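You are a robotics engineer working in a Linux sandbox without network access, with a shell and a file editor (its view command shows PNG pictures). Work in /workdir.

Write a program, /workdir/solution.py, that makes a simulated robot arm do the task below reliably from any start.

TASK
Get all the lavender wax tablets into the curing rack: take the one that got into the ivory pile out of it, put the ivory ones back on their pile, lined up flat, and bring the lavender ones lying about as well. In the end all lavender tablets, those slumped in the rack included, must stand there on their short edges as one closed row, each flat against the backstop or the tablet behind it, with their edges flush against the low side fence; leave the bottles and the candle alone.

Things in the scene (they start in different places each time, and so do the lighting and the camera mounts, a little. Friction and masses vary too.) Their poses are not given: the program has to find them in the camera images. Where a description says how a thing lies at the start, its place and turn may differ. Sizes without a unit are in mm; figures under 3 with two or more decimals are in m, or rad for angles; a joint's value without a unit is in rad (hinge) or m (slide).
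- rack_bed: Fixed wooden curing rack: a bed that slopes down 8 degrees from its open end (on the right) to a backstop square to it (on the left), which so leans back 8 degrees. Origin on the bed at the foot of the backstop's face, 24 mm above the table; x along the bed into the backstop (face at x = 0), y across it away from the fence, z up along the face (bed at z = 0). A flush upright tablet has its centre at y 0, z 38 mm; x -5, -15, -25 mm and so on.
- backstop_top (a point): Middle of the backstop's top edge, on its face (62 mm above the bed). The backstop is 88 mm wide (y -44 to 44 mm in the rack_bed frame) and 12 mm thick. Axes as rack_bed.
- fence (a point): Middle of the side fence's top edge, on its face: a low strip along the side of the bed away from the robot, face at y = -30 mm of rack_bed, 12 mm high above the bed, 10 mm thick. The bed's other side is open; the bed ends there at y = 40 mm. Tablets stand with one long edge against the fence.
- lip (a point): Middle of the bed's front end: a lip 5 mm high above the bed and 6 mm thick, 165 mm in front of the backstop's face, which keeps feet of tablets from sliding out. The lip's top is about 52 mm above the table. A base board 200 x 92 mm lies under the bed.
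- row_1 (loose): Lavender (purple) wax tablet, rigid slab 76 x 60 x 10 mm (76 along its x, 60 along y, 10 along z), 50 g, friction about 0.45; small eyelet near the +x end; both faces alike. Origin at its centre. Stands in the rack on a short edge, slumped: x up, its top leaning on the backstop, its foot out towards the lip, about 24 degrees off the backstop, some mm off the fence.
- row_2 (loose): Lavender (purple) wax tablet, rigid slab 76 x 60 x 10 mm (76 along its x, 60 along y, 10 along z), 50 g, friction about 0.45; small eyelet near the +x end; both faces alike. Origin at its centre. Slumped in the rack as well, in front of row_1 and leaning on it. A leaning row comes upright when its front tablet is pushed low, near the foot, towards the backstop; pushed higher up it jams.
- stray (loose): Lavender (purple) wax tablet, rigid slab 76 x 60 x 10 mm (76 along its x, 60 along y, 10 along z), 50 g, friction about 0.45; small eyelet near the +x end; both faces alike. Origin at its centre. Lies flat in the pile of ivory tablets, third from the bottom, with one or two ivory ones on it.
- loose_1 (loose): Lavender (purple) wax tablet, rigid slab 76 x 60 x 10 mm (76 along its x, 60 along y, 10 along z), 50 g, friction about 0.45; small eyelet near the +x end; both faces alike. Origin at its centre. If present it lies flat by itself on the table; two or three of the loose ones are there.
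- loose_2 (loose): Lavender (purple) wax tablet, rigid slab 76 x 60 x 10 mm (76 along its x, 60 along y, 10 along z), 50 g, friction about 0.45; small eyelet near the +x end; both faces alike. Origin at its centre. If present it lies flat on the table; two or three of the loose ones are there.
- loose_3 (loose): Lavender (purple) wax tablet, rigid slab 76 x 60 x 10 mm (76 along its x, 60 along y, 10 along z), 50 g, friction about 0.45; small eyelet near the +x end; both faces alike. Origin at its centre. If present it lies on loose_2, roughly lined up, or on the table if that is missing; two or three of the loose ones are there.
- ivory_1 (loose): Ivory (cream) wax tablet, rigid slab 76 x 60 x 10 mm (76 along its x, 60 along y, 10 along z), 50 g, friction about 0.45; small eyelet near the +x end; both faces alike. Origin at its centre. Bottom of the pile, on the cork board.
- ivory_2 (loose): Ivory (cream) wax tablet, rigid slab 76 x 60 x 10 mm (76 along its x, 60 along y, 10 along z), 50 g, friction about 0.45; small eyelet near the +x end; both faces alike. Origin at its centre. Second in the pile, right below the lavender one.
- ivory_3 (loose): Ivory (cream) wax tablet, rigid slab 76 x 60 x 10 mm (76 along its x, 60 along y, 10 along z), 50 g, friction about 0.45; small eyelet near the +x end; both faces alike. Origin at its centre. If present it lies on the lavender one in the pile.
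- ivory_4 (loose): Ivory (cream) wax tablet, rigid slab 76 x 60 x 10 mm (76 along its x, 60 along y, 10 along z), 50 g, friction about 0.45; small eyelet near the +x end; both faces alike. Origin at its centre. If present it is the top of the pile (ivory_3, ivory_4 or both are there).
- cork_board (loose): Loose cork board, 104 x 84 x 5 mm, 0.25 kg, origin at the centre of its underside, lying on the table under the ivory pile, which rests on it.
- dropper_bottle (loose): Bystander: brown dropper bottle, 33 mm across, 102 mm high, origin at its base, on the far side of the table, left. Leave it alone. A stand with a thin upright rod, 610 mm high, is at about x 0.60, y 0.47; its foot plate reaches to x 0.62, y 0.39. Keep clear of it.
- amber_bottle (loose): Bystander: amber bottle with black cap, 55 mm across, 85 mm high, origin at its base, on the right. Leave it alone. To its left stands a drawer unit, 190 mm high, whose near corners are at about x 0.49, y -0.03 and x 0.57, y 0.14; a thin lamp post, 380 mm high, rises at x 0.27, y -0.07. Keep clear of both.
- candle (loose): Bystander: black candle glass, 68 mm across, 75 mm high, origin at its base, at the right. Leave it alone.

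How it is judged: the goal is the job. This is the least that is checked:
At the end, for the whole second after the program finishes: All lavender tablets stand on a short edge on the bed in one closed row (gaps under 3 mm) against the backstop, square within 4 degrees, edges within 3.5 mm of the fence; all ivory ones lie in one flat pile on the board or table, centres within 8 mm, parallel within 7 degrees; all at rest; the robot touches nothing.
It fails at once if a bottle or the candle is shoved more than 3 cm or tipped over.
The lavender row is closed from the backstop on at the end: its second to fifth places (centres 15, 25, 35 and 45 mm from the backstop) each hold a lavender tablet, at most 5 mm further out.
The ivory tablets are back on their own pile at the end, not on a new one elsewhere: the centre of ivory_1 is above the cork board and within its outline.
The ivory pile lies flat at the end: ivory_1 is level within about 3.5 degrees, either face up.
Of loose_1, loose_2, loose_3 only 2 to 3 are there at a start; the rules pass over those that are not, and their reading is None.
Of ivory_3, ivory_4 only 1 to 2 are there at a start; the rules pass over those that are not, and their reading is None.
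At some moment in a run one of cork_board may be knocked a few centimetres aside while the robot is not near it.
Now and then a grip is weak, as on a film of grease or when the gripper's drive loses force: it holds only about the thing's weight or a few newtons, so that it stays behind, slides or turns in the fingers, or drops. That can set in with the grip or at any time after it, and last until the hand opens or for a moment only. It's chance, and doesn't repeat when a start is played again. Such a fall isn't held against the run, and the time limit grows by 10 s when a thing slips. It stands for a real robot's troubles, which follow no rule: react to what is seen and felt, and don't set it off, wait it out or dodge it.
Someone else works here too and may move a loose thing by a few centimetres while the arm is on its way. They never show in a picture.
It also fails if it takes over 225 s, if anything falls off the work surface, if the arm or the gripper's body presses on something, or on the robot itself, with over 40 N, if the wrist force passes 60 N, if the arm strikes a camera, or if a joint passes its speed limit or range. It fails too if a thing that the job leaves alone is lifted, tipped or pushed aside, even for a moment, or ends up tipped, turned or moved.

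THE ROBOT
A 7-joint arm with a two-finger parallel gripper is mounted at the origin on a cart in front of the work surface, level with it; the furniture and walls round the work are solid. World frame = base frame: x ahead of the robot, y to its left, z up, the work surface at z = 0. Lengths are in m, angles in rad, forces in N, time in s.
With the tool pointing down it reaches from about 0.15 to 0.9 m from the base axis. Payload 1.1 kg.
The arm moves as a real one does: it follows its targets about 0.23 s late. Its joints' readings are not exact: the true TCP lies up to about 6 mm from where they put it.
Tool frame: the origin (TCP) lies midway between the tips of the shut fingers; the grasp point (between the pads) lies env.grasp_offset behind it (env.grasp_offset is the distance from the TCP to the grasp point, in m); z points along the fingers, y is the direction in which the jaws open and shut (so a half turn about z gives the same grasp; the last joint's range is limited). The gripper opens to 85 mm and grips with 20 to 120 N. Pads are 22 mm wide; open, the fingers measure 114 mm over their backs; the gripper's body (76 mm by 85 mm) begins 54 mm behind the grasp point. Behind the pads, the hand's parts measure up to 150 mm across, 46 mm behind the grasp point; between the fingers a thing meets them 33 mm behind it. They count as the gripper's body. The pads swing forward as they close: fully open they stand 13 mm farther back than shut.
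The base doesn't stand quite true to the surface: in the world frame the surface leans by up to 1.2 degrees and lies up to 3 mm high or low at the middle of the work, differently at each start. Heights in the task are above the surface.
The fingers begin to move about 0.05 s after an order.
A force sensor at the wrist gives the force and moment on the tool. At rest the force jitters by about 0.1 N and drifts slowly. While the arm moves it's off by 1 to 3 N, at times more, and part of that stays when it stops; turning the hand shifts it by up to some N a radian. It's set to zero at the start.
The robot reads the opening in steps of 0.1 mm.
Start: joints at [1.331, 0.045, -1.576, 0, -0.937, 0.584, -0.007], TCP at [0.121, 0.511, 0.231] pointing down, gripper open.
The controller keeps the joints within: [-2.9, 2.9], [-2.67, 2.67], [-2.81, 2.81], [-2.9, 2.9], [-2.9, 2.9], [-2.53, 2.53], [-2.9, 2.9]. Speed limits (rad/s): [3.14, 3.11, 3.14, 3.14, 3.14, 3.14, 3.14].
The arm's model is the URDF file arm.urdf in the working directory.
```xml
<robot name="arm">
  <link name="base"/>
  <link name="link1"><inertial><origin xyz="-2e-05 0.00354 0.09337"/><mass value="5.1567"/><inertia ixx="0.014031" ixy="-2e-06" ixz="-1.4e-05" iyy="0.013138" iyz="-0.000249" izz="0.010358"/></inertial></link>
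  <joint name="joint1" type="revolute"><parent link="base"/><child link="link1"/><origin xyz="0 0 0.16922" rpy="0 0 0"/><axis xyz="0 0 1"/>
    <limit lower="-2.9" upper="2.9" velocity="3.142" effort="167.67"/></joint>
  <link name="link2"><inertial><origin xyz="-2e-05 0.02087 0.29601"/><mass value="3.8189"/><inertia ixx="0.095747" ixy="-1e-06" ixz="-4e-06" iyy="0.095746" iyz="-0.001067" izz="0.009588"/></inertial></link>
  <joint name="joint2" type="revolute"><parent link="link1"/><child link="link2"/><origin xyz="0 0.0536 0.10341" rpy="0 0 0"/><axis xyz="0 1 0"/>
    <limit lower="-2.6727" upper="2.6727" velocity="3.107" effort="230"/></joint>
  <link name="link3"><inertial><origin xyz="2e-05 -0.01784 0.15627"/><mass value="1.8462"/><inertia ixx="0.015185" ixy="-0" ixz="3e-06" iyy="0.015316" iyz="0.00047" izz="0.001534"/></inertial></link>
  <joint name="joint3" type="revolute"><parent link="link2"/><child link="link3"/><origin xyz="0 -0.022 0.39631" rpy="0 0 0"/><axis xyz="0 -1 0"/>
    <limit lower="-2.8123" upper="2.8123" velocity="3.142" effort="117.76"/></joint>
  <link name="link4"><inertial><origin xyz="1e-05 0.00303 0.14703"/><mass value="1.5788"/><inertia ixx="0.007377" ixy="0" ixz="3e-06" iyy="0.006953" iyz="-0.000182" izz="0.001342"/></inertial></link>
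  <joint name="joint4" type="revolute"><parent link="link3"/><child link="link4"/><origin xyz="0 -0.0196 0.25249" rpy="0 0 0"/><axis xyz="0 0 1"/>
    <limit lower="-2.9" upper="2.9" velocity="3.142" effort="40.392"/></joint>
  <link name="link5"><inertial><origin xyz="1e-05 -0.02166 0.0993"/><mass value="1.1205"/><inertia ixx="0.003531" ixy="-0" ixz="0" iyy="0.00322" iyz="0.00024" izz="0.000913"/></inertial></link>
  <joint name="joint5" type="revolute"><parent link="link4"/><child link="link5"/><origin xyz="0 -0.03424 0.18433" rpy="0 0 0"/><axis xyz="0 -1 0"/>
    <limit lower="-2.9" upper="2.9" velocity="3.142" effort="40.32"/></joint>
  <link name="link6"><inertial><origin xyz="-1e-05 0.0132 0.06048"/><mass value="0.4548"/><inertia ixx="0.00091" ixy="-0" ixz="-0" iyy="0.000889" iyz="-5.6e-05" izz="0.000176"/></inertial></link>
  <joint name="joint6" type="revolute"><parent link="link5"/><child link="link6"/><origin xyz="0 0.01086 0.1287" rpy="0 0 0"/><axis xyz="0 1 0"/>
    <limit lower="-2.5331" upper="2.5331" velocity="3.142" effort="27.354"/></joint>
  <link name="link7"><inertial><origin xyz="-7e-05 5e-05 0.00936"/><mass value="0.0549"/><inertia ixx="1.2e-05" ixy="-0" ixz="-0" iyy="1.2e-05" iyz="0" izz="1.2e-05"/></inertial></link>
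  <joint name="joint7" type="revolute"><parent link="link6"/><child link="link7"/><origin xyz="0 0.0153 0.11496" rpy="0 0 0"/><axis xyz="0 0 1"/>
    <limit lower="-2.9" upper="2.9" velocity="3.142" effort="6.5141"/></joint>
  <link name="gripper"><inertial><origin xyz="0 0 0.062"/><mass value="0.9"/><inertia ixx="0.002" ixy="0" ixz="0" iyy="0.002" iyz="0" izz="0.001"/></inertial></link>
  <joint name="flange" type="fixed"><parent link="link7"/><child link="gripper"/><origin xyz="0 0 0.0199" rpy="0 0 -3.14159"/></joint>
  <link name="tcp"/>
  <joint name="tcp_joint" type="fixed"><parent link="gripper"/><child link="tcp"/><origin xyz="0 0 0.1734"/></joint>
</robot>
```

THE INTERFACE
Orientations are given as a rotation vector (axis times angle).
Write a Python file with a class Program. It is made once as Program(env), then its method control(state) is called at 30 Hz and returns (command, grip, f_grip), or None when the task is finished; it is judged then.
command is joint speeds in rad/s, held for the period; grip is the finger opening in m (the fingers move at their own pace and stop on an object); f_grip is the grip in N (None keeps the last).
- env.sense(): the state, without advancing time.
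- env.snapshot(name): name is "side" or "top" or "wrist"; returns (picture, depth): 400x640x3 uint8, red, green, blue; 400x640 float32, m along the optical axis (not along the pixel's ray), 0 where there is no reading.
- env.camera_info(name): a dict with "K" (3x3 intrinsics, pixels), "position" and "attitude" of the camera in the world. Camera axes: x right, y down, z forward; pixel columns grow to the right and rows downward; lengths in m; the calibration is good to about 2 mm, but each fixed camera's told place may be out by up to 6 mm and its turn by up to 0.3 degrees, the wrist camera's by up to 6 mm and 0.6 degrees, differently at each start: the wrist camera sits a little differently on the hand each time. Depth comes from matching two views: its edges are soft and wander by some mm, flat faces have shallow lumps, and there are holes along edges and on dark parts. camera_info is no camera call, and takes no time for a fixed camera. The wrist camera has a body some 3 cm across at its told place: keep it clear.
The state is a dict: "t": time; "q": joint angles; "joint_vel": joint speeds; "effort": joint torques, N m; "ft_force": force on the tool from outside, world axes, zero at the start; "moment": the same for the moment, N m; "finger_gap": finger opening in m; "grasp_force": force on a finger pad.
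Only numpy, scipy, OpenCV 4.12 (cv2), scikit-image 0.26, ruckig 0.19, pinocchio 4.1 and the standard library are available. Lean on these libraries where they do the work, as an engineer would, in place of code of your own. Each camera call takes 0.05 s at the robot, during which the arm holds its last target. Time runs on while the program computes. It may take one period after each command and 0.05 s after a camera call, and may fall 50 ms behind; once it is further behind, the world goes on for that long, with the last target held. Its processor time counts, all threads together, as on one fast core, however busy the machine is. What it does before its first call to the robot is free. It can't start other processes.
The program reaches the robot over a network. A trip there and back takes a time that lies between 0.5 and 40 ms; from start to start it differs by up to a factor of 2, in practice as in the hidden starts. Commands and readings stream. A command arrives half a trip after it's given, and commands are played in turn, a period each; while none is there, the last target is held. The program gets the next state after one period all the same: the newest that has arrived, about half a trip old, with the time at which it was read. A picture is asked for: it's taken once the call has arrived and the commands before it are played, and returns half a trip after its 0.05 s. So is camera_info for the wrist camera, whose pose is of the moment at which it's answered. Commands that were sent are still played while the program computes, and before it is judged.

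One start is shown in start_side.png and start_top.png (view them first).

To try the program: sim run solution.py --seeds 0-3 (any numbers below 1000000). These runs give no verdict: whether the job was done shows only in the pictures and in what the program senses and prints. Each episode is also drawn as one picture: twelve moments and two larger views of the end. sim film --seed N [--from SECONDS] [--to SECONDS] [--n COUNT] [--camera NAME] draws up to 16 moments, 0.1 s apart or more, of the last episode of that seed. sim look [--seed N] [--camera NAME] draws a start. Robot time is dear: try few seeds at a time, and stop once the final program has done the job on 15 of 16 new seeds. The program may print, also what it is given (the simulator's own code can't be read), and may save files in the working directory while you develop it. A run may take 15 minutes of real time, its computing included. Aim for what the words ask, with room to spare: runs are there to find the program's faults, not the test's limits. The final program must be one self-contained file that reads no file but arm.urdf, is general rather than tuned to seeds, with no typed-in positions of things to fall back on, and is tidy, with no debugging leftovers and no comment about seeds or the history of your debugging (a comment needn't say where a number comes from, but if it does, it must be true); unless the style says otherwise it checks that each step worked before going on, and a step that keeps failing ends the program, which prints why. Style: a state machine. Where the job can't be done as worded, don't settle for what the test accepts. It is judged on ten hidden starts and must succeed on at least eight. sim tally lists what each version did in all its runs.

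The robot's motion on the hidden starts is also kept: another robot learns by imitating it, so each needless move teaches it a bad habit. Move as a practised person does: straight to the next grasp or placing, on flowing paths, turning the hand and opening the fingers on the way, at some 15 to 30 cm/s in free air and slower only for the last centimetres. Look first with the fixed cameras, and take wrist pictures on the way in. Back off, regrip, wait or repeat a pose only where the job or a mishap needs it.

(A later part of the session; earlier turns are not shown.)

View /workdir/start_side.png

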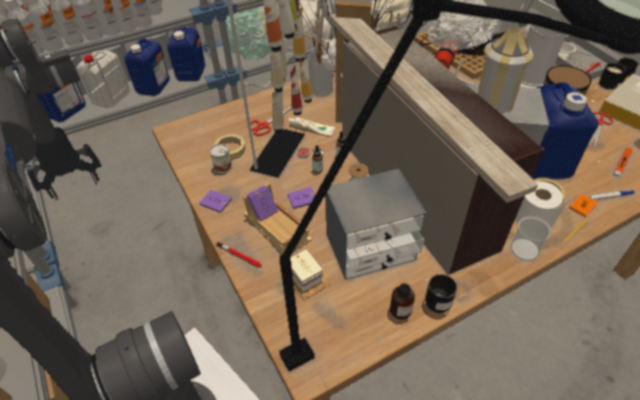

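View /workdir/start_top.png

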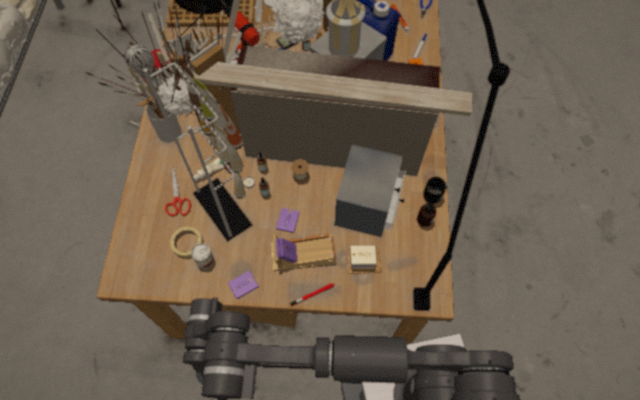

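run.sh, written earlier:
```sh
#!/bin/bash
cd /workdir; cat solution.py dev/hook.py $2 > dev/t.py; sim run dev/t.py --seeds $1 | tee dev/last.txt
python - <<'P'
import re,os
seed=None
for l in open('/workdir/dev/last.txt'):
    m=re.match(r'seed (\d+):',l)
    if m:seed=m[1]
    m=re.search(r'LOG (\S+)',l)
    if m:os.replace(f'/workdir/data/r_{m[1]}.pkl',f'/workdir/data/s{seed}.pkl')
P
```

```bash
cd /workdir; PYTHONPATH=dev python - <<'E'
from ed import Ed
e=Ed();rep=e.rep;between=e.between
rep("GRIP_FORCE = 45.0","GRIP_FORCE = 36.0")
rep("0.28, 0.04, 0.028, 0.013","0.28, 0.04, 0.028, 0.011")
rep("pad_setback(width) * along, across, along)\n\n\ndef hand_in_rack","pad_setback(width - 0.002) * along, across, along)\n\n\ndef hand_in_rack")
between("        balls += [(0, s * (half + 0.008), -0.035","    if load is not None:",'''        balls += [(0, s * (half + 0.008), -0.035 - back, 0.012), (0, s * (half + 0.018), -0.056 - back, 0.017),
                  (0, s * (half / 2 + 0.038), -0.075 - back, 0.017), (0, s * 0.056, -0.094 - back, 0.017),
                  (0, s * (half / 2 + 0.008), -0.068 - back, 0.017),
                  (-0.019, s * 0.023, -0.092, 0.021), (0.019, s * 0.023, -0.092, 0.021)]
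''')
rep('''        return (self.distance(apply(tcp, hand[:, :3]))[0] - hand[:, 3]).min()''','''        """Clearance of each of a hand's balls."""
        return self.distance(apply(tcp, hand[:, :3]))[0] - hand[:, 3]''')
rep("obstacles.clearance(goal, self.WRIST_BALLS) < 0.006","obstacles.clearance(goal, self.WRIST_BALLS).min() < 0.006")
rep('''        speed = np.minimum(TCP_SPEED, 0.08 + 7 * gone[1:])
        for distance, limit in slow:
            speed = np.minimum(speed, limit + 4.5 * np.maximum(0, to_go[:-1] - distance))
''','''        speed = np.minimum(TCP_SPEED, 0.08 + 7 * gone[1:])
        for distance, limit in slow:
            speed = np.minimum(speed, limit + 5 * np.maximum(0, to_go[1:] - distance))
''')
rep('''        durations = gaussian_filter1d(maximum_filter1d(durations, 2), 1.5, mode="nearest") + 1e-6''','''        durations = np.maximum(gaussian_filter1d(durations, 2, mode="nearest"), steps / speed) + 1e-6''')
rep("gaussian_filter1d, maximum_filter1d, uniform_filter","gaussian_filter1d, uniform_filter")
rep("        tcp = self.frames(path)[:, 7, :3, 3]\n        steps","        tcp = self.frames(path)[:, 7, :3, 3]\n        steps")
rep("len(tail), 90)\n        checked = np.flatnonzero(basis[:, free].sum(1) > 0.02)","len(tail), 160)\n        checked = np.flatnonzero(basis[:, free].sum(1) > 0.02)[::2]")
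rep("self.spline_basis(len(points), 90) @","self.spline_basis(len(points), 60) @")

# perception
rep('''    def height(self, points):''','''    @cached_property
    def depth_range(self):
        """The least and the greatest depth round each pixel."""
        depth = np.where(self.valid, self.depth, cv2.dilate(self.depth, np.ones((3, 3), np.uint8)))
        return cv2.erode(depth, np.ones((5, 5), np.uint8)), cv2.dilate(depth, np.ones((5, 5), np.uint8))

    def smooth(self, step):
        """Pixels away from the edges, where depth is smeared."""
        return self.depth_range[1] - self.depth_range[0] < step

    def height(self, points):''')
rep("from dataclasses import dataclass\n","from dataclasses import dataclass\nfrom functools import cached_property\nfrom itertools import islice\n")
rep("from scipy.spatial.transform import Rotation\n","")
between("        kernel = np.ones((5, 5), np.uint8)\n        depth = np.where","        local = apply(inv(view.camera)","        depth, nearest = view.depth, view.depth_range[0]\n")
rep("(farthest - nearest < 0.02) & (depth < 0.38)","view.smooth(0.02) & (depth < 0.38)")
between("def whole_faces(","def rough_faces(",'''def flat_outlines(view, mask):
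    """(plane, columns, rows) of the outlines of the flat, filled areas within a mask."""
    kernel = np.ones((3, 3), np.uint8)
    for window, patch in patches(mask, 700):
        points, rest = view.points[window], patch & view.valid[window]
        for _ in range(4):
            if rest.sum() < 600:
                break
            centre, normal = dominant_plane(points[rest], 0.0012)
            plane = pose_from_axes(centre, view.camera[:3, 0] + 0.1 * view.camera[:3, 1],
                                   normal * np.sign(normal @ (view.camera[:3, 3] - centre)))
            flat = rest & (np.abs(points @ normal.astype(np.float32) - centre @ normal) < 0.0018)
            rest = rest & ~flat
            flat = cv2.morphologyEx(np.pad(flat, 3).astype(np.uint8), cv2.MORPH_CLOSE, kernel)
            flat = cv2.morphologyEx(flat, cv2.MORPH_OPEN, kernel, iterations=2)
            for outline in cv2.findContours(flat, cv2.RETR_EXTERNAL, cv2.CHAIN_APPROX_SIMPLE)[0]:
                area = cv2.contourArea(outline)
                if area > 600 and np.sum(cv2.drawContours(np.zeros_like(flat), [outline], 0, 1, -1) & flat) > 0.7 * area:
                    yield plane, *(outline[:, 0] + [window[1].start - 3, window[0].start - 3]).T


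def whole_faces(view, mask):
    """Poses of the tablet faces within a mask that a wrist view shows in full, or but for a strip behind the palm."""
    rows, columns = mask.shape
    for plane, u, v in flat_outlines(view, mask):
        if min(u.min(), v.min()) < 2 or u.max() > columns - 3 or v.max() > rows - 3:
            continue
        xy = view.on_plane(u, v, plane)
        face, length, width = bounding_face(xy, plane)
        missing = np.array([LENGTH - length, WIDTH - width])
        down = view.camera[:3, 1] @ face[:3, :2]
        axis = np.abs(down).argmax()
        if v.max() > PALM_ROW and 0 < missing[axis] < 0.013 and abs(u.mean() - columns / 2) < 50:
            face[:3, 3] += face[:3, axis] * np.sign(down[axis]) * missing[axis] / 2
            missing[axis] = 0
        if cv2.contourArea(xy) > 0.84 * length * width and np.all((missing > -0.004) & (missing < 0.005)):
            yield face


def refit_by_end(view, face, width):
    """Correct a level ivory face from its +x edge alone, width long, which shows past the load; None if it does not."""
    reach = (LENGTH + WIDTH - width) / 2
    v, u = np.nonzero(view.maybe_ivory & view.valid & (cv2.inRange(view.points, face[:3, 3] - 0.07, face[:3, 3] + 0.07) > 0))
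    x, y, z = apply(inv(face), view.points[v, u]).T
    near = (np.abs(x - reach + 0.005) < 0.02) & (np.abs(y) < width / 2 + 0.015) & (np.abs(z) < 0.005)
    if near.sum() < 400:
        return None
    face = face @ pose(np.median(z[near]) * UP)
    near &= np.abs(z - np.median(z[near])) < 0.0015
    x, y = view.on_plane(u[near], v[near], face).T
    lanes = np.linspace(y.min() + 0.006, y.max() - 0.006, 9)
    slope, offset = np.polyfit(lanes, [x[np.abs(y - lane) < 0.003].max(initial=0) for lane in lanes], 1)
    edge = pose([offset, 0, 0], -np.arctan(slope) * UP)
    x, y, _ = apply(inv(edge), np.column_stack([x, y, 0 * x])).T
    y = y[(x > -0.008) & (x < -0.002)]
    if len(y) < 200 or x.max() > 0.002 or abs(np.ptp(y) - width) > 0.004:
        return None
    return face @ edge @ pose([-reach, (y.min() + y.max()) / 2, 0])


''')
rep("GRIP_FORCE = 36.0\n","GRIP_FORCE = 36.0\nPALM_ROW = 358                      # the palm hides wrist pictures from about this row down\n")
rep('''    base: float = 0.0
''','''    base: float = 0.0
    askew: bool = False             # a lower tablet sticks out
    misplaced: bool = False         # the top one was laid down out of line
''')
rep('''    @property
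    def layers(self):
        level = self.face[2, 2] > np.cos(np.radians(4))
        return max(1, round((self.height - self.base) / THICK)) if level else 1
''','''    @property
    def layers(self):
        return max(1, round((self.height - self.base) / THICK)) if is_level(self.face) else 1
''')
rep('''        self.height += layers * THICK
''','''        self.height += layers * THICK
        self.misplaced = False
''')
rep('''def turned(face''','''def is_level(face):
    return face[2, 2] > np.cos(np.radians(3.5))


def turned(face''')
rep('''    layers: int
    width: float
''','''    layers: int
    width: float
    seen: float = -np.inf
''')
rep("abs(local[2, 0]) > 0.68 and local[0, 2] < -0.6","abs(local[2, 0]) > 0.8 and local[0, 2] < -0.8")
rep("if normal[0] > -0.6 or","if normal[0] > -0.8 or")
rep("return face[2, 3] > 0.017 if stack is self.pile else stack.lavender == lavender","return is_level(face) and height > BOARD + THICK - 0.002 if stack is self.pile else stack.lavender == lavender")
rep("def nearest_stack(self, face, lavender, taken=()):","def nearest_stack(self, face, height, lavender, taken):")
rep("            stack = self.nearest_stack(face, lavender, taken)\n","            height = float(view.height(face[:3, 3]))\n            stack = self.nearest_stack(face, height, lavender, taken)\n")
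rep('''            stack.height, stack.seen = float(view.height(face[:3, 3])), time
''','''            stack.height, stack.seen = height, time
            if not lavender and np.linalg.norm(face[:3, 3] - view.camera[:3, 3]) < 0.3:
                stack.askew = self.sticks_out(view, stack)
''')
rep('''    def note_rough(self''','''    def sticks_out(self, view, stack):
        """Whether the face of a lower tablet shows beside a stack's top one."""
        points = view.sample(2, view.maybe_ivory & view.smooth(0.004))
        points = points[~self.over_rack(points, 0.004)]
        x, y, z = apply(inv(stack.face), points).T
        beyond = np.maximum(np.abs(x) - LENGTH / 2, np.abs(y) - WIDTH / 2)
        layer = np.round(-z / THICK)
        on_face = (layer >= 1) & (layer < stack.layers) & (np.abs(z + layer * THICK) < 0.0015)
        return np.sum(on_face & (beyond > 0.006) & (beyond < 0.025)) > 12

    def note_surroundings(self, view, stack):
        """Keep what stands up round a stack that is about to be gripped."""
        points = view.sample(2, view.smooth(0.006))
        points = points[(np.linalg.norm(points - stack.face[:3, 3], axis=1) < 0.075) & (view.height(points) > 0.004)]
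        x, y, z = apply(inv(stack.face), points).T
        own = (np.abs(x) < LENGTH / 2 + 0.003) & (np.abs(y) < WIDTH / 2 + 0.003)
        x, y, along = apply(inv(view.tcp), points).T
        self.surroundings = thinned(points[~own & (z < 0.012) & ((np.abs(x) > 0.025) | (along > 0))], 1500)

    def note_rough(self''')
rep('''        self.standing = np.zeros((0, 4))
''','''        self.standing = np.zeros((0, 4))            # tall clutter: x, y, z and margin
        self.surroundings = np.zeros((0, 3))
''')
rep('''        points = view.sample(3, (view.depth > 0.19) & (view.depth < 0.55))
        points = points[in_workspace(points)]
        heights = view.height(points)
        heights[self.near_stacks(points, 0.01)] = 0
''','''        used = ((view.depth > 0.19) & (view.depth < 0.55) & in_workspace(view.points))[::3, ::3]
        points = view.points[::3, ::3][used]
        lavender = cv2.dilate(view.lavender[::3, ::3].astype(np.uint8), np.ones((3, 3), np.uint8))[used] > 0
        heights = view.height(points)
        heights[lavender | self.near_stacks(points, 0.01)] = 0
''')
rep('''    def obstacles(self):
''','''    def obstacles(self, without=None):
''')
rep("                  for stack in self.stacks]\n","                  for stack in self.stacks if stack is not without]\n")
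rep("np.column_stack([low, np.zeros(len(low))])]), boxes)","np.pad(np.vstack([low, self.surroundings]), ((0, 0), (0, 1)))]), boxes)")
rep("6 * np.maximum(0, 0.07 - room)","5 * np.maximum(0, 0.075 - room)")

i=e.s.index("@dataclass\nclass Grasp:")
e.s=e.s[:i]+'''@dataclass
class Grasp:
    turn: float                     # of the face about its normal: which end the hand leans over
    lean: float
    layers: int
    to_rack: bool = False

    @property
    def width(self):
        return WIDTH if abs(np.sin(self.turn)) < 0.5 else LENGTH

    @property
    def opening(self):
        return min(OPEN, self.width + 0.016)

    def tcp(self, face):
        return turned(face, self.turn) @ hand_on_face(self.lean, self.layers, self.width)

    def load(self, lavender):
        return Load(inv(hand_on_face(self.lean, self.layers, self.width)), lavender, self.layers, self.width)


def cheapest_first(options):
    return sorted(options, key=lambda option: option[0])


class Program:
    """Each state is a generator that yields once per period and returns the next state's name.

    survey -> upright_row -> flush_row -> check_row -> choose
    choose -> pick -> stand -> check_row | lay_aside | restack -> choose ... -> finish
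    A mishap leads to recover, search, drag, upright_row or back to choose.
    """

    def __init__(self, env):
        self.env, self.arm = env, Arm()
        self.state = env.sense()
        self.q = self.state["q"].copy()             # where the arm should be
        self.q_before, self.sent = self.q.copy(), self.q.copy()
        self.grip = OPEN
        self.forces = deque(maxlen=14)
        self.way_out = []           # offsets along which the hand has to leave the place where it is
        self.scene = self.mount = self.wrist_lens = None
        self.load = self.target = self.errand = self.lost_at = self.push_lean = None
        self.stray_in_pile = True
        self.lavender_count, self.ivory_count = 0, None
        self.searches = 0
        self.failures = Counter()   # since the last tablet was put in its place
        self.name, self.step = "survey", self.survey()

    def control(self, state):
        self.state = state
        self.forces.append(state["ft_force"])
        while self.name is not None:
            try:
                next(self.step)
                return self.command(), self.grip, GRIP_FORCE
            except StopIteration as done:
                self.enter(done.value)
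            except Mishap as mishap:
                self.failures[str(mishap)] += 1
                hopeless = mishap.then is None or self.failures[str(mishap)] >= MAX_TRIES
                self.report(f"{'giving up in ' * hopeless}{self.name}: {mishap}")
                self.enter(None if hopeless else mishap.then)
        return None

    def enter(self, name):
        self.name = name
        self.step = name and getattr(self, name)()

    def report(self, text):
        print(f"{self.now:6.1f} s  {text}")

    @property
    def now(self):
        return self.state["t"]

    def command(self):
        lead = SERVO_LAG * (self.q - self.q_before) / DT
        speeds = (self.q + lead - self.sent) / DT
        speeds *= min(1.0, MAX_COMMAND / max(np.abs(speeds).max(), 1e-9))
        self.q_before, self.sent = self.q.copy(), self.sent + speeds * DT
        return speeds

    # ------------------------------------------------------------------------------- sensing

    def tcp(self):
        return self.arm.tcp(self.state["q"])

    def fixed_view(self, name):
        picture, depth = self.env.snapshot(name)
        info = self.env.camera_info(name)
        view = View(picture, depth, info["K"], self.arm.base @ pose(info["position"], info["attitude"]), self.tcp())
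        view.level()
        return view

    def wrist_view(self):
        """A wrist picture, posed for the moment at which it was taken: the start of the call."""
        before = self.env.sense()
        picture, depth = self.env.snapshot("wrist")
        after = self.env.sense()
        share = np.clip(1 - 0.05 / max(after["t"] - before["t"], 1e-6), 0, 1)
        tcp = self.arm.tcp(before["q"] + share * (after["q"] - before["q"]))
        view = View(picture, depth, self.wrist_lens, tcp @ self.mount, tcp)
        view.level()
        return view

    def look(self, rack=False, anywhere=False):
        """Take a wrist picture and update the scene and the load's pose from it."""
        scene, view = self.scene, self.wrist_view()
        if rack:
            scene.note_rack(view)
        faces = [(face, True) for face in whole_faces(view, view.lavender)]
        faces += [(face, False) for face in whole_faces(view, scene.ivory_mask(view, self.load, anywhere))]
        lying = []
        for face, lavender in faces:
            in_tool = inv(view.tcp) @ face
            distance = np.linalg.norm(in_tool[:3, 3])
            if self.load and lavender == self.load.lavender and distance < 0.05 and abs(in_tool[1, 3]) < 0.006:
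                self.note_load(in_tool)
            elif in_workspace(face[:3, 3]) and distance < 0.4 and not scene.stands_in_row(face):
                lying.append((face, lavender))
        scene.note_faces(view, lying, self.now)
        scene.note_relief(view)
        scene.note_standing(view)
        if self.ivory_count is None and scene.pile.seen > 0:
            self.ivory_count = scene.pile.layers - 1
        return view

    def note_load(self, face):
        """The pads fix the load sideways; it can only slide and turn in their plane."""
        load, normal = self.load, face[:3, 2] * [1, 0, 1]
        if load.seen < self.now:
            load.face = pose_from_axes(face[:3, 3] * [1, 0, 1], np.cross(load.face[:3, 1], normal), normal)
            load.seen = self.now

    def watch_load(self, planned, last):
        """Raise if the load has shifted in the fingers by more than the move can make up for."""
        shift, turn = apart(self.load.face, planned)
        if shift > 0.008 or turn > 0.15:
            raise Mishap("the tablet shifted in the fingers", self.name)
        if last and self.load.seen < self.now:
            raise Mishap("the tablet is not to be seen in the hand", "let_down")

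    def gripping(self, width):
        return -SQUEEZE < self.state["finger_gap"] - width < 0.003

    def force_change(self):
        """The force now, less what it was a moment ago."""
        history = np.array(self.forces)
        return history[-1] - np.median(history[:max(1, len(history) - 4)], axis=0)

    # -------------------------------------------------------------------------------- moving

    def wait(self, seconds):
        for _ in range(round(seconds / DT)):
            yield

    def settle(self):
        """Wait until the arm has caught up with its target."""
        for _ in range(10):
            if apart(self.tcp(), self.arm.tcp(self.q))[0] < 0.002:
                return
            yield

    def set_fingers(self, gap, within=0.001):
        """Move the fingers and wait until they are there or have met something."""
        self.grip = gap
        for tick in range(25):
            before = self.state["finger_gap"]
            yield
            stalled = tick >= 4 and abs(self.state["finger_gap"] - before) < 0.0003
            if stalled or abs(self.state["finger_gap"] - gap) < within:
                return

    def hand(self, gap=None):
        return hand_balls(self.load.width, self.load) if self.load else hand_balls(self.grip if gap is None else gap)

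    def route(self, approach, posture, obstacles, gap=None):
        """A clear path that ends along the TCP poses of approach, or along fewer of them where room is short.

        posture reaches the last of the poses.
        """
        head, hand, here = [self.q], self.hand(gap), self.arm.tcp(self.q)
        for step in self.way_out:
            head.append(self.arm.nearby(head[-1], shifted(here, step)))
        tail = [posture]
        for goal in approach[-2::-1]:
            q = self.arm.nearby(tail[0], goal)
            lead_in = apart(goal, approach[-1])[0]
            if lead_in > 0.045 and goal[2, 3] > approach[-1][2, 3] + 0.02:
                room = self.arm.clearances(self.arm.frames([q]), obstacles, hand)[0].min()
                if room < 0.008 or not self.arm.within_limits(q) or lead_in > apart(here, approach[-1])[0]:
                    break
            tail.insert(0, q)
        return self.arm.path(head, tail, obstacles, hand)

    def slide(self, *poses, **options):
        """A short move along TCP poses, without planning."""
        points = [self.q]
        for goal in poses:
            points.append(self.arm.nearby(points[-1], goal))
        return (yield from self.follow(self.arm.spline(points), **options))

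    def follow(self, path, aim=None, looks=(), touch=None, slow=((0, ARRIVAL_SPEED),), gap=None):
        """Move along a path, watching the load and the wrist force; return whether it ended on a touch.

        aim(last) is called at the distances to go given in looks, and returns the goal as now seen.
        The slow stretches end when something pushes back against the direction touch.
        gap is the opening that empty fingers take once the hand has left its place.
        """
        qs, to_go = self.arm.timed(path, slow)
        looks = [d for d in looks if d < to_go[0] - 0.02] or list(looks[-1:])
        leaving, self.way_out = self.way_out, []
        for i in range(len(qs) + 4 * (touch is not None)):
            i = min(i, len(qs) - 1)
            self.q = qs[i].copy()
            if gap is not None and not self.load and (not leaving or to_go[0] - to_go[i] > min(0.04, to_go[0] / 3)):
                self.grip = gap
            yield
            change = self.force_change()
            if touch is not None and to_go[i] < max(slow)[0] and -change @ touch > CONTACT_FORCE:
                self.hold(-0.0007 * touch)
                return True
            if i > 8 and min(np.linalg.norm(change), np.linalg.norm(self.forces[-1])) > BUMP_FORCE:
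                away = unit(self.forces[-1])
                self.hold(0.004 * away)
                self.way_out = [0.005 * away, 0.015 * away + 0.01 * UP]
                raise Mishap("the hand met something", "recover")
            try:
                if self.load and not self.gripping(self.load.width):
                    raise Mishap("the tablet slipped out of the hand", "recover")
                if looks and to_go[i] < looks[0]:
                    looks = [d for d in looks if d <= to_go[i]]
                    goal = aim(not looks)
                    blend = np.minimum(1, np.arange(1, len(qs) - i + 1) / min(12, len(qs) - i))[:, None]
                    qs[i:] += blend ** 2 * (3 - 2 * blend) * (self.arm.nearby(qs[-1], goal) - qs[-1])
            except Mishap:
                yield from self.brake(qs[i:])
                raise
        return False

    def hold(self, relief):
        """Stop where the arm is now, less a small step that takes the load off the contact."""
        self.q = self.arm.nearby(self.state["q"].copy(), shifted(self.tcp(), relief))
        self.q_before = self.q.copy()

    def brake(self, qs):
        for ahead in np.cumsum(np.linspace(0.8, 0.1, 5)):
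            self.q = np.array([np.interp(ahead, np.arange(len(qs)), q) for q in qs.T])
            yield

    def leave_rack(self, *steps):
        self.way_out = [self.scene.rack[:3, :3] @ step for step in steps]

    def leave_along(self, step):
        self.way_out = [share * step for share in (0.3, 0.65, 1.0)]

    def withdraw(self, further=1.0):
        """Leave the place where the hand is, with nowhere to go on to."""
        if self.way_out:
            here = self.arm.tcp(self.q)
            yield from self.slide(*(shifted(here, step) for step in (*self.way_out, further * self.way_out[-1])))
            yield from self.settle()

    def release(self, back):
        """Open the fingers on a load that has been put down; they are to leave along back."""
        load, self.load = self.load, None
        yield from self.set_fingers(min(OPEN, load.width + 0.014))
        self.leave_along((0.022 + THICK * load.layers) * back)

    # ------------------------------------------------------------------------------ choosing

    def reach(self, tcp, obstacles, hand, back=None):
        """(posture, cost of its lack of room) for a TCP pose that is reached from the direction back, or None."""
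        back = way_back(tcp) if back is None else back
        room = np.min([obstacles.clearance(shifted(tcp, d * back), hand) for d in (0, 0.035)], axis=0)
        found = room.min() > MIN_CLEARANCE and self.arm.posture(tcp, obstacles)
        if not found:
            return None
        body = room[hand[:, 3] > 0.015].min()
        return found[0], 100 * max(0, 0.005 - room.min()) + 70 * max(0, 0.014 - body) + 60 * max(0, 0.025 - found[1])

    def travel(self, a, b):
        return (np.abs(a - b) / JOINT_SPEED).max()

    def stand_pose(self, load):
        """TCP pose that holds the load just clear of the bed and the fence, its foot at the row."""
        foot_first = pose([LENGTH / 2, 0, -THICK], [0, np.radians(1), 0]) @ pose([-LENGTH / 2, 0, THICK])
        clear = self.scene.rack[:3, :3] @ [-load.pads_beyond, 0.0005, 0.0015]
        return shifted(self.scene.slot(self.scene.row + 1) @ foot_first @ inv(load.face), clear)

    def stand_reach(self, load, obstacles):
        back = self.scene.rack[:3, :3] @ [-0.7, 0, 0.7]
        return self.reach(self.stand_pose(load), obstacles, hand_balls(WIDTH + 0.012), back)

    def lay_pose(self, support, load):
        """TCP pose that lays the load flat on the face of a support."""
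        return support @ pose((load.layers * THICK + load.pads_beyond) * UP) @ inv(load.face)

    def rack_grasps(self, face, obstacles, enough=3):
        """(cost, grasp, posture) of the grasps of a face with which the tablet can be stood in the rack."""
        found = []
        for lean in RACK_LEANS:
            grasps = [Grasp(turn, lean, 1, to_rack=True) for turn in (0, np.pi)]
            picks = [(grasp, self.reach(grasp.tcp(face), obstacles, hand_balls(grasp.opening))) for grasp in grasps]
            picks = [(grasp, pick) for grasp, pick in picks if pick]
            place = picks and self.stand_reach(grasps[0].load(True), obstacles)
            if place:
                found += [(self.travel(self.q, pick[0]) + self.travel(pick[0], place[0]) + pick[1] + place[1]
                           + 2 * abs(lean - RACK_LEANS[0]), grasp, pick[0]) for grasp, pick in picks]
            if len(found) >= enough:
                break
        return cheapest_first(found)

    def flat_grasps(self, stack, layers, obstacles):
        """(cost, grasp, posture) of the grasps with which a stack can be laid down elsewhere."""
        kinds = [(0, 0, layers), (0.7 * layers, np.pi / 2, 1)] + [(1.2, 0, 1)] * (layers > 1)
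        options = [(cost + abs(lean), Grasp(turn + flip, lean, count))
                   for cost, turn, count in kinds for flip in (0, -np.pi) for lean in FLAT_LEANS]
        found = []
        for cost, grasp in cheapest_first(options):
            pick = self.reach(grasp.tcp(stack.face), obstacles, hand_balls(grasp.opening))
            if pick and self.goes_on_pile(stack):
                places = self.pile_places(grasp.load(False), obstacles, pick[0])
                cost += places[0][0] if places else 5
            if pick:
                found.append((cost + self.travel(self.q, pick[0]) + pick[1], grasp, pick[0]))
            if sum(option[0] < 5 for option in found) >= 4:
                break
        return cheapest_first(found)

    def grasps(self, stack, layers, obstacles):
        """Grasps of a stack, the best first; those that need a regrip come last."""
        if stack.lavender:
            yield from self.rack_grasps(stack.face, obstacles)
        yield from self.flat_grasps(stack, layers, obstacles)

    def pile_places(self, load, obstacles, start):
        """(cost, turn of the pile's face, posture) of the ways to lay a load on the pile."""
        found = []
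        for turn in np.array([0, np.pi]) + load.quarter_turn:
            tcp = self.lay_pose(turned(self.scene.pile.face, turn), load)
            place = self.reach(tcp, obstacles, hand_balls(min(OPEN, load.width + 0.014)))
            if place:
                found.append((self.travel(start, place[0]) + place[1], turn, place[0]))
        return cheapest_first(found)

    def table_places(self, load, obstacles):
        """(support, posture) on the bare table, roomy ones first; lavender is laid so that it can be racked next."""
        tcp = self.arm.tcp(self.q)
        jaws = np.arctan2(tcp[1, 1], tcp[0, 1]) - np.pi / 2 * np.sign(load.face[1, 1])
        hand, tight = hand_balls(min(OPEN, load.width + 0.014)), []
        for spot in islice(self.scene.free_spots(tcp[:3, 3]), 16):
            for turn in np.radians([0, 35, -35, 70, -70, 110, -110]):
                support = pose(spot, (jaws + turn) * UP)
                tcp = self.lay_pose(support, load)
                roomy = obstacles.clearance(tcp, hand[hand[:, 3] > 0.015]).min() > 0.014
                place = roomy and self.reach(tcp, obstacles, hand)
                if not place or abs(place[0][6] - self.q[6]) > 3:
                    continue
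                face = turned(support, load.quarter_turn) @ pose(THICK * UP)
                if place[1] < 0.2 and (not load.lavender or self.rack_grasps(face, obstacles, 1)):
                    yield support, place[0]
                else:
                    tight.append((place[1], support, place[0]))
        yield from (option[1:] for option in cheapest_first(tight))

    def layers_to_take(self, stack):
        """How many tablets have to go from the top of a stack now."""
        pile, most = self.scene.pile, 1 if stack.askew else 2
        if stack.lavender:
            return 1
        if stack is not pile:
            return 0 if self.layers_to_take(pile) else min(most, stack.layers)
        if self.stray_in_pile:
            return min(most, max(0, stack.layers - BELOW_STRAY - 1))
        return int((stack.askew or stack.misplaced) and stack.layers > 1)

    def goes_on_pile(self, stack):
        return not stack.lavender and stack is not self.scene.pile

    # -------------------------------------------------------------------------------- states

    def survey(self):
        """Calibrate the wrist camera and find everything with the fixed cameras."""
        self.arm.base = np.eye(4)
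        picture, depth = self.env.snapshot("wrist")
        info = self.env.camera_info("wrist")
        told = inv(self.tcp()) @ pose(info["position"], info["attitude"])
        self.wrist_lens = info["K"]
        self.mount = shifted(told, -mount_error(View(picture, depth, info["K"], told, np.eye(4)).sample(1, depth < 0.2)))
        if not np.isfinite(self.mount).all():
            raise Mishap("the wrist camera does not see the fingers", "survey")

        slope_x, slope_y, offset = self.fixed_view("top").table
        self.arm.base = inv(pose_from_axes(offset * UP, np.array([1.0, 0, 0]), np.array([-slope_x, -slope_y, 1])))
        top, side = self.fixed_view("top"), self.fixed_view("side")
        rack = find_rack(top)
        if rack is None:
            raise Mishap("the rack is not in view", "survey")
        scene = self.scene = Scene(rack)
        row = top.sample(1, top.lavender)
        scene.row_foot = np.percentile(apply(inv(rack), row[scene.over_rack(row)])[:, 0], 2)
        face = find_pile(top, side, scene)
        if face is None:
            raise Mishap("the ivory pile is not in view", "survey")
        scene.pile = Stack(face, False, max(float(top.height(face[:3, 3])), BOARD + (BELOW_STRAY + 2) * THICK), base=BOARD)
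        scene.stacks.append(scene.pile)
        for view in (top, side):
            scene.note_rough(view, True)

        centres, radii, _ = self.arm.balls(self.arm.frames([self.q]), self.hand())

        def is_clutter(points):
            robot = (np.linalg.norm(points[:, None] - centres[0], axis=2) - radii).min(1) < 0.05
            return ~(robot | scene.over_rack(points, 0.02) | scene.near_stacks(points, 0.012))

        scene.standing = standing_things((top, side), is_clutter)
        yield
        return "upright_row"

    def upright_row(self):
        """Push the row upright at its foot with the fingertips."""
        scene, obstacles, gap = self.scene, self.scene.obstacles(), 0.03
        foot, end = scene.row_foot, 0.007 - scene.row * THICK

        def at(x, z):
            return scene.rack @ hand_in_rack(self.push_lean, gap, x, 0.002, z)

        def aim(_):
            scene.note_row_front(self.look(rack=True))
            return at(end, 0.003)

        for self.push_lean in PUSH_LEANS:
            approach = [at(foot - 0.04, 0.09), at(foot - 0.026, 0.035), at(foot - 0.014, 0.006)]
            approach += [at(x, 0.003) for x in np.linspace(foot - 0.006, end, 4)]
            found = self.arm.posture(approach[-1], obstacles)
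            clear = found and obstacles.clearance(approach[2], hand_balls(gap)).min() > 0
            path = self.route(approach, found[0], obstacles, gap) if clear else None
            if path is not None:
                break
        else:
            raise Mishap("no clear way to the row", None)
        touched = yield from self.follow(path, aim, end - foot + np.array([0.14, 0.08, 0.03]), scene.rack[:3, 0],
                                         [(end - foot - 0.002, PUSH_SPEED), (0.008, CREEP_SPEED)], gap)
        if not touched:
            self.leave_rack([-0.008, 0, 0.004], [-0.02, 0, 0.02])
            self.lost_at = scene.slot(scene.row + 3)[:3, 3]
            raise Mishap("the row gave way", "search")
        scene.row_foot = (inv(scene.rack) @ self.tcp())[0, 3] - hand_in_rack(self.push_lean, gap, 0, 0, 0)[0, 3]
        yield from self.slide(at(scene.row_foot - 0.006, 0.004), at(scene.row_foot - 0.006, 0.015))
        return "flush_row"

    def flush_row(self):
        """Straddle the row's front tablets and push them against the fence with one pad."""
        scene = self.scene
        side, flush = max(0.002, scene.row_side), (WIDTH - OPEN) / 2
        depth = min(-0.0035, scene.row_foot + 0.024)

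        def at(x, y, z=0.015):
            return scene.rack @ hand_in_rack(self.push_lean, OPEN, x, y, z)

        yield from self.set_fingers(OPEN, within=0.022)
        touched = yield from self.slide(at(scene.row_foot - 0.004, side, 0.017), at(depth - 0.002, side),
                                        at(depth, side - 0.002), at(depth, flush + 0.005), at(depth, flush - 0.004),
                                        touch=-scene.rack[:3, 1], slow=[(0.006, CREEP_SPEED)])
        self.leave_rack([0, 0.008, 0], [-0.008, 0.012, 0.004], [-0.028, 0.012, 0.018], [-0.042, 0.012, 0.034])
        if not touched:
            self.report("the fence was not felt")
        return "check_row"

    def check_row(self):
        """See that the front tablet stands upright and flush, and how long the row is."""
        scene, expected = self.scene, self.scene.row
        yield from self.wait(0.1)
        front = scene.note_row_front(self.look(rack=True))
        self.lost_at = scene.slot(expected + 3)[:3, 3]
        if front is None:
            raise Mishap("no tablet stands at the front of the row", "search")
        closed = scene.count_row(front)
        if scene.row < expected:
            raise Mishap("the row is a tablet short", "search")
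        if not closed:
            raise Mishap("the row is not closed and flush", "upright_row")
        self.failures.clear()
        self.report(f"{scene.row} tablets stand in the row")
        return "choose"

    def choose(self):
        """Take what lies in the rack first, then the loose tablets, then see to the pile."""
        scene, here = self.scene, self.tcp()
        yield from ()
        if self.load:
            return self.errand
        due = [stack for stack in scene.stacks if self.layers_to_take(stack)]
        if not due:
            return "finish" if scene.row_closed else "upright_row"
        target = min(due, key=lambda stack: (not scene.lies_in_rack(stack), stack is scene.pile, not stack.lavender,
                                             plan_distance(stack.face, here)))
        if not scene.row_closed and not scene.lies_in_rack(target):
            return "upright_row"
        if target is not self.target:
            scene.surroundings = scene.surroundings[:0]
        self.target = target
        return "pick"

    def pick(self):
        """Go to the target, correcting from wrist pictures on the way, and grip it."""
        scene, stack = self.scene, self.target
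        layers, lavender, obstacles = self.layers_to_take(stack), stack.lavender, scene.obstacles()
        self.lost_at = stack.face[:3, 3]
        for _, grasp, posture in self.grasps(stack, layers, obstacles):
            goal = grasp.tcp(stack.face)
            back = way_back(goal, stack.face[:3, 2])
            path = self.route([shifted(goal, d * back) for d in (0.1, 0.06, 0.025, 0)], posture, obstacles, grasp.opening)
            if path is not None:
                break
        else:
            raise Mishap("no clear grasp", "drag" if stack.seen > self.now - 1 else "search")

        def aim(last):
            view = self.look()
            if stack not in scene.stacks or (self.layers_to_take(stack), stack.lavender) != (layers, lavender):
                raise Mishap("the stack is not as expected")
            shift, turn = apart(grasp.tcp(stack.face), goal)
            if stack.seen == self.now:
                scene.note_surroundings(view, stack)
            elif last:
                raise Mishap("the tablet is not in view", "search")
            if shift > 0.018 or turn > 0.2:
                raise Mishap("the tablet lies elsewhere")
            if stack.seen == self.now and not scene.room_for_fingers(grasp.tcp(stack.face), grasp.opening):
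                raise Mishap("something is in the fingers' way")
            return grasp.tcp(stack.face)

        yield from self.follow(path, aim, (0.13, 0.075, 0.04), gap=grasp.opening)
        self.leave_along(0.035 * back)
        self.look()
        off = inv(stack.face) @ self.arm.tcp(self.q) @ inv(grasp.tcp(stack.face)) @ stack.face
        if np.linalg.norm(off[:3, 3]) > 0.005 or apart(off, np.eye(4))[1] > 0.1:
            raise Mishap("the tablet lies elsewhere")
        if abs(off[2, 3]) > 0.0015:
            yield from self.slide(grasp.tcp(stack.face))
            self.leave_along(0.035 * back)
        yield from self.settle()
        yield from self.set_fingers(grasp.width - 2.5 * SQUEEZE)
        if not self.gripping(grasp.width):
            yield from self.set_fingers(grasp.opening)
            raise Mishap("the fingers did not close on the tablet", "search")

        self.load = grasp.load(lavender)
        self.note_load(inv(self.tcp()) @ stack.face)
        self.leave_along(0.028 * unit(stack.face[:3, 2] + UP))
        self.errand = "stand" if grasp.to_rack else "restack" if self.goes_on_pile(stack) else "lay_aside"
        self.take_from(stack, grasp.layers)
        self.report(f"holding {grasp.layers} {'lavender' if lavender else 'ivory'}")
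        return self.errand

    def take_from(self, stack, layers):
        """Book the removal of a stack's top layers."""
        scene = self.scene
        scene.surroundings = scene.surroundings[:0]
        if stack.lavender:
            loose = [other for other in scene.stacks if other.lavender and other is not scene.pile and other.seen > 0]
            self.lavender_count = max(self.lavender_count, scene.row + len(loose) + self.stray_in_pile)
        if stack is scene.pile:
            stack.add(-layers)
            self.stray_in_pile = self.stray_in_pile and stack.layers > BELOW_STRAY
            stack.lavender = self.stray_in_pile and stack.layers == BELOW_STRAY + 1
        elif stack.layers > layers and not scene.lies_in_rack(stack):
            stack.add(-layers)
        else:
            scene.stacks.remove(stack)

    def stand(self):
        """Carry the tablet to the rack and push it against the row."""
        scene, load, obstacles = self.scene, self.load, self.scene.obstacles()
        planned, overrun = load.face, 0.005

        def at(x, y, z):
            return shifted(self.stand_pose(load), scene.rack[:3, :3] @ [x, y, z])

        def aim(last):
            self.look(rack=apart(self.tcp(), at(0, 0, 0))[1] < 0.6)
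            self.watch_load(planned, last)
            return at(overrun, 0, 0)

        found = load.pads_beyond < 0.003 and self.stand_reach(load, obstacles)
        approach = [at(-0.028, 0.005, 0.04), at(-0.014, 0.003, 0.008), at(-0.007, 0.001, 0), at(-0.002, 0, 0),
                    at(overrun, 0, 0)]
        path = self.route(approach, self.arm.nearby(found[0], approach[-1]), obstacles) if found else None
        if path is None:
            raise Mishap("the tablet cannot be stood up with this grip", "lay_aside")
        touched = yield from self.follow(path, aim, (0.16, 0.08, 0.035), scene.rack[:3, 0], [(overrun + 0.002, CREEP_SPEED)])
        self.load = None
        yield from self.set_fingers(WIDTH + 0.012)
        self.leave_rack([-0.009, 0, 0.006], [-0.021, 0, 0.015], [-0.034, 0, 0.028])
        if not touched:
            self.report("the row was not felt")
        scene.row += 1
        return "check_row"

    def lay(self, support, posture, obstacles, sight=None):
        """Carry the load to support(), set it down there and let go; False if there is no clear way.

        sight(view, last) may correct the support from the pictures on the way.
        """
        load, planned = self.load, self.load.face
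        goal = self.lay_pose(support(), load)

        def at(along, up):
            return shifted(self.lay_pose(support(), load), up * UP - along * goal[:3, 2])

        def aim(last):
            view = self.look()
            self.watch_load(planned, last)
            if sight:
                sight(view, last)
            shift, turn = apart(at(0, 0), goal)
            if shift > 0.018 or turn > 0.2:
                raise Mishap("the pile lies elsewhere", self.name)
            return at(0, -0.0007)

        approach = [at(0.06, 0.015), at(0.028, 0.012), at(0.007, 0.009), at(0, 0.004), at(0, -0.0007)][not sight:]
        path = self.route(approach, self.arm.nearby(posture, approach[-1]), obstacles)
        if path is None:
            return False
        yield from self.follow(path, aim, (0.1, 0.06, 0.04) if sight else (0.1, 0.04), -UP, [(0.0025, CREEP_SPEED)])
        yield from self.release(way_back(goal))
        return True

    def lay_aside(self):
        """Lay the load on a free part of the table."""
        load, obstacles, self.errand = self.load, self.scene.obstacles(), "lay_aside"
        for support, posture in islice(self.table_places(load, obstacles), 6):
            if (yield from self.lay(lambda: support, posture, obstacles)):
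                face = turned(self.tcp() @ load.face, load.quarter_turn)
                stack = Stack(face, load.lavender, load.layers * THICK)
                self.scene.stacks.append(stack)
                self.look()
                if stack.seen < self.now or stack.layers != load.layers:
                    self.lost_at = face[:3, 3]
                    raise Mishap("what was laid down is not all there", "search")
                return "choose"
        raise Mishap("no place to lay the tablet flat", "let_down")

    def restack(self):
        """Lay the ivory load on the pile, lined up with the pile's top tablet."""
        load, pile, obstacles, started = self.load, self.scene.pile, self.scene.obstacles(), self.now

        def sight(view, last):
            face = pile.seen < self.now and refit_by_end(view, turned(pile.face, turn), load.width)
            if isinstance(face, np.ndarray):
                pile.face, pile.seen = turned(face, -turn), self.now
            if pile.lavender:
                raise Mishap("a lavender tablet lies on the pile", "lay_aside")
            if last and pile.seen <= started:
                self.lost_at = pile.face[:3, 3]
                raise Mishap("the pile is not in view", "search")

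        for _, turn, posture in self.pile_places(load, obstacles, self.q):
            if (yield from self.lay(lambda: turned(pile.face, turn), posture, obstacles, sight)):
                break
        else:
            raise Mishap("no clear way to the pile", "lay_aside")
        pile.add(load.layers)
        wanted, layers = pile.face, pile.layers
        self.look()
        self.lost_at = wanted[:3, 3]
        if pile.seen < self.now or pile.layers != layers:
            raise Mishap("the pile is not as it should be", "search")
        pile.misplaced = plan_distance(pile.face, wanted) > 0.004 or apart(pile.face, wanted)[1] > np.radians(3.5)
        if pile.misplaced or pile.askew:
            raise Mishap("the pile is out of line")
        self.report(f"{pile.layers} tablets lie on the pile")
        return "choose"

    def let_down(self):
        """Lower a load that hangs askew until it touches a free part of the table, and let it fall over."""
        obstacles, here = self.scene.obstacles(), self.arm.tcp(self.q)
        heading = np.arctan2(here[1, 1], here[0, 1]) + np.pi / 2
        for spot in islice(self.scene.free_spots(here[:3, 3]), 16):
            goal = pose(spot + 0.002 * UP, heading * UP) @ hand_on_face(0.2, 0, WIDTH)
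            found = self.reach(goal, obstacles, hand_balls(OPEN), UP)
            path = self.route([shifted(goal, d * UP) for d in (0.07, 0.05, 0.025, 0)], found[0], obstacles) if found else None
            if path is not None:
                yield from self.follow(path, touch=-UP, slow=[(0.055, 1.5 * CREEP_SPEED)])
                yield from self.release(UP)
                self.lost_at = spot
                return "search"
        raise Mishap("no free place on the table", None)

    def drag(self):
        """Slide a tablet that leaves no room for the fingers away from what hems it in, with the shut fingertips."""
        scene, stack = self.scene, self.target
        obstacles, others = scene.obstacles(), scene.obstacles(without=stack)
        face, normal, shut = stack.face, stack.face[:3, 2], hand_balls(0)
        outline = np.array([(x, y, 0.003, 0.003) for x in (-0.035, 0, 0.035) for y in (-0.027, 0, 0.027)])

        def worth(step):
            moved = shifted(face, step)
            grasps = [Grasp(turn, lean, 1) for turn in np.arange(4) * np.pi / 2 for lean in (0, 0.7)]
            room = [others.clearance(grasp.tcp(moved), hand_balls(grasp.opening)).min() for grasp in grasps]
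            return np.minimum(room, 0.006).max() + 0.2 * np.mean(room) + 3 * min(0, others.clearance(moved, outline).min())

        steps = [face[:3, :2] @ [r * np.cos(a), r * np.sin(a)] for r in (0.024, 0.034) for a in np.arange(12) * np.pi / 6]
        step = max(steps, key=worth)
        for turn, lean in [(turn, lean) for lean in (0.3, 0.6) for turn in np.arange(4) * np.pi / 2]:
            goal = shifted(turned(face, turn) @ hand_on_face(lean, 0, 0), -(PAD_LIFT + 0.004) * normal)
            above = shifted(goal, 0.012 * normal)
            found = others.clearance(shifted(above, step), shut).min() > 0 and self.reach(above, others, shut)
            approach = [shifted(goal, d * normal) for d in (0.05, 0.025, 0.01, 0)]
            path = self.route(approach, self.arm.nearby(found[0], goal), obstacles, 0) if found else None
            if path is not None:
                break
        else:
            raise Mishap("the tablet is out of reach", "search")
        touched = yield from self.follow(path, touch=-normal, slow=[(0.009, CREEP_SPEED)], gap=0)
        if touched:
            start, free, sink = self.arm.tcp(self.q), np.median(np.array(self.forces)[:8], axis=0), 0.0
            for share in np.linspace(0, 1, round(np.linalg.norm(step) / (1.5 * CREEP_SPEED * DT))):
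                sink = np.clip(sink + 0.0002 * DT * (DRAG_FORCE - (self.forces[-1] - free) @ normal), -0.004, 0.004)
                self.q = self.arm.nearby(self.q, shifted(start, share * step - sink * normal))
                yield
        self.leave_along(0.03 * normal)
        scene.surroundings = scene.surroundings[:0]
        return "search"

    def recover(self):
        """After a bump or a slip: go on with a load that is still held, or else look for it."""
        scene, here = self.scene, self.tcp()[:3, 3]
        if self.load and self.gripping(self.load.width):
            yield from self.withdraw()
            self.look()
            return self.errand if self.failures["the hand met something"] < 2 else "lay_aside"
        lost, self.load, self.lost_at = self.load, None, here
        if lost:
            yield from self.set_fingers(min(OPEN, lost.width + 0.016))
            yield from self.wait(0.2)
            self.look(anywhere=True)
            if not scene.over_rack(here[None] - 0.05 * UP, 0.05)[0] and any(
                    stack.seen == self.now and stack.lavender == lost.lavender and is_level(stack.face)
                    and np.linalg.norm(stack.face[:3, 3] - here) < 0.08 for stack in scene.stacks):
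                return "choose"
        return "search"

    def search(self):
        """Look from above at the place where something is not as it should be, from another side each time."""
        scene, obstacles, place = self.scene, self.scene.obstacles(), self.lost_at
        at_rack = scene.over_rack(np.array([[*place[:2], 0.04]]), 0.06)[0]
        here, rack_yaw = self.tcp(), np.arctan2(scene.rack[1, 0], scene.rack[0, 0])
        heading, outward = np.arctan2(here[1, 1], here[0, 1]) + np.pi / 2, np.arctan2(place[1], place[0])
        sides = [(rack_yaw + np.pi, -0.2) if at_rack else (heading, 0.2), (outward, 0.6), (rack_yaw + np.pi, 0.6),
                 (outward, 0.1), (rack_yaw, 0.5)]
        first = sum(self.failures.values()) // 2 % len(sides)
        for yaw, lean in sides[first:] + sides[:first]:
            goal = pose([*place[:2], 0.02], yaw * UP) @ hand_on_face(lean, 0, WIDTH) @ pose([-0.04, 0, -0.13])
            found = self.reach(goal, obstacles, self.hand(OPEN))
            path = self.route([goal], found[0], obstacles, OPEN) if found else None
            if path is not None:
                yield from self.follow(path, gap=OPEN)
                yield from self.settle()
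                break
        scene.stacks = [stack for stack in scene.stacks
                        if stack is scene.pile or np.linalg.norm(stack.face[:2, 3] - place[:2]) > 0.05]
        view = self.look(rack=at_rack, anywhere=True)
        front = scene.note_row_front(view) if at_rack and not self.load else None
        if front is not None:
            scene.count_row(front)
        if not self.load:
            scene.note_rough(view, True)
        return "choose"

    def finish(self):
        """Draw the hand back and see that every tablet is accounted for."""
        scene = self.scene
        yield from self.withdraw(1.5)
        self.look()
        ivory_missing = scene.pile.layers < self.ivory_count
        for name in ("top", "side"):
            view = self.fixed_view(name)
            scene.note_rough(view, True)
            if ivory_missing:
                scene.note_rough(view, False)
        if any(map(self.layers_to_take, scene.stacks)):
            raise Mishap("a tablet is left over")
        if ivory_missing or scene.row < self.lavender_count:
            places = [scene.slot(scene.row + 3), scene.pile.face, scene.slot(-8)]
            self.lost_at = places[self.failures["a tablet is missing"] % len(places)][:3, 3]
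            raise Mishap("a tablet is missing", "search")
        self.report(f"done: {scene.row} lavender tablets in the row, {scene.pile.layers} ivory ones on the pile")
        return None
'''
rep("        self.searches = 0\n","")
rep("CONTACT_FORCE, BUMP_FORCE = 4.0, 14.0","CONTACT_FORCE, DRAG_FORCE, BUMP_FORCE = 4.0, 7.0, 14.0")
rep("MAX_TRIES = 5","MAX_TRIES = 6")
rep('''def near_hand(''','''def way_back(tcp, normal=UP):
    """The direction from which the hand comes to a face: between its own axis and the face's normal."""
    return unit(0.7 * normal - tcp[:3, 2])


def near_hand(''')
rep('''    width: float
    seen: float = -np.inf
''','''    width: float
    seen: float = -np.inf

    @property
    def quarter_turn(self):
        """From the frame of face to the tablet's own."""
        return np.pi / 2 * (self.width == LENGTH)

    @property
    def pads_beyond(self):
        """How far the pads reach past the load's far side."""
        corners = np.array([[x, 0, -pad_setback(self.width - 0.002)] for x in (-PAD_HALF_WIDTH, PAD_HALF_WIDTH)])
        return max(0.0, -apply(inv(self.face), corners)[:, 2].min() - self.layers * THICK)
''')
between("    def note_foot(self","        points = apply(inv(self.rack), view.sample(2",'''    def note_row_front(self, view):
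        """Face of the row's front tablet if it stands on a short edge; its top need not be in view."""
''')
rep('''        return self.rack @ face @ pose([foot - LENGTH / 2, 0, 0])
''','''        self.row_foot, self.row_side, _ = apply(face, np.array([foot, 0, 0]))
        return self.rack @ face @ pose([foot - LENGTH / 2, 0, 0])

    def count_row(self, front):
        """Count the row's tablets from its front face, and tell whether they stand closed and flush."""
        top = apply(inv(self.rack) @ front, np.array([-LENGTH / 2, 0, 0]))
        self.row = max(1, round(-top[0] / THICK))
        self.row_closed = (apart(front, self.slot(self.row))[1] < np.radians(2.5) and self.row_side < 0.0022
                           and abs(self.row_foot + self.row * THICK) < 0.003)
        return self.row_closed

    def lies_in_rack(self, stack):
        return bool(self.over_rack(stack.face[None, :3, 3])[0])

    def room_for_fingers(self, tcp, gap):
        pads = hand_balls(gap)
        pads = pads[pads[:, 3] < 0.015]
        distance = np.linalg.norm(self.surroundings[:, None] - apply(tcp, pads[:, :3]), axis=2)
        return np.sum((distance < pads[:, 3]).any(1)) < 3
''')
rep("        self.row = ROW_AT_START\n","        self.row, self.row_closed = ROW_AT_START, False\n")
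rep("        boxes.append((self.rack, [[-self.row * THICK, -WIDTH / 2, 0], [0, WIDTH / 2, LENGTH]]))\n","        boxes.append((self.rack, [[-self.row * THICK, -WIDTH / 2, 0], [0, WIDTH / 2, LENGTH]]))\n        if not self.row_closed:\n            boxes.append((self.rack, [[self.row_foot + 0.004, -WIDTH / 2, 0], [0, WIDTH / 2, LENGTH / 3]]))\n")
e.save()
s=open('dev/hook.py').read()
s=s.replace("front=f,","front=None,")
i=s.index("    def note_row(");j=s.index("    def inject")
s=s[:i]+s[j:]
s=s.replace("_Base = Program\n","""_Base = Program
_cr=Scene.count_row
def _count(s,front):
    r=_cr(s,front);l=inv(s.rack)@front
    print('      row front',np.round(l[:3,3]*1000,1),'tilt',round(np.degrees(apart(front,s.slot(1))[1]),1));return r
Scene.count_row=_count
""")
open('dev/hook.py','w').write(s)
E
python -m pyflakes solution.py 2>/dev/null; time dev/run.sh 0-3
```

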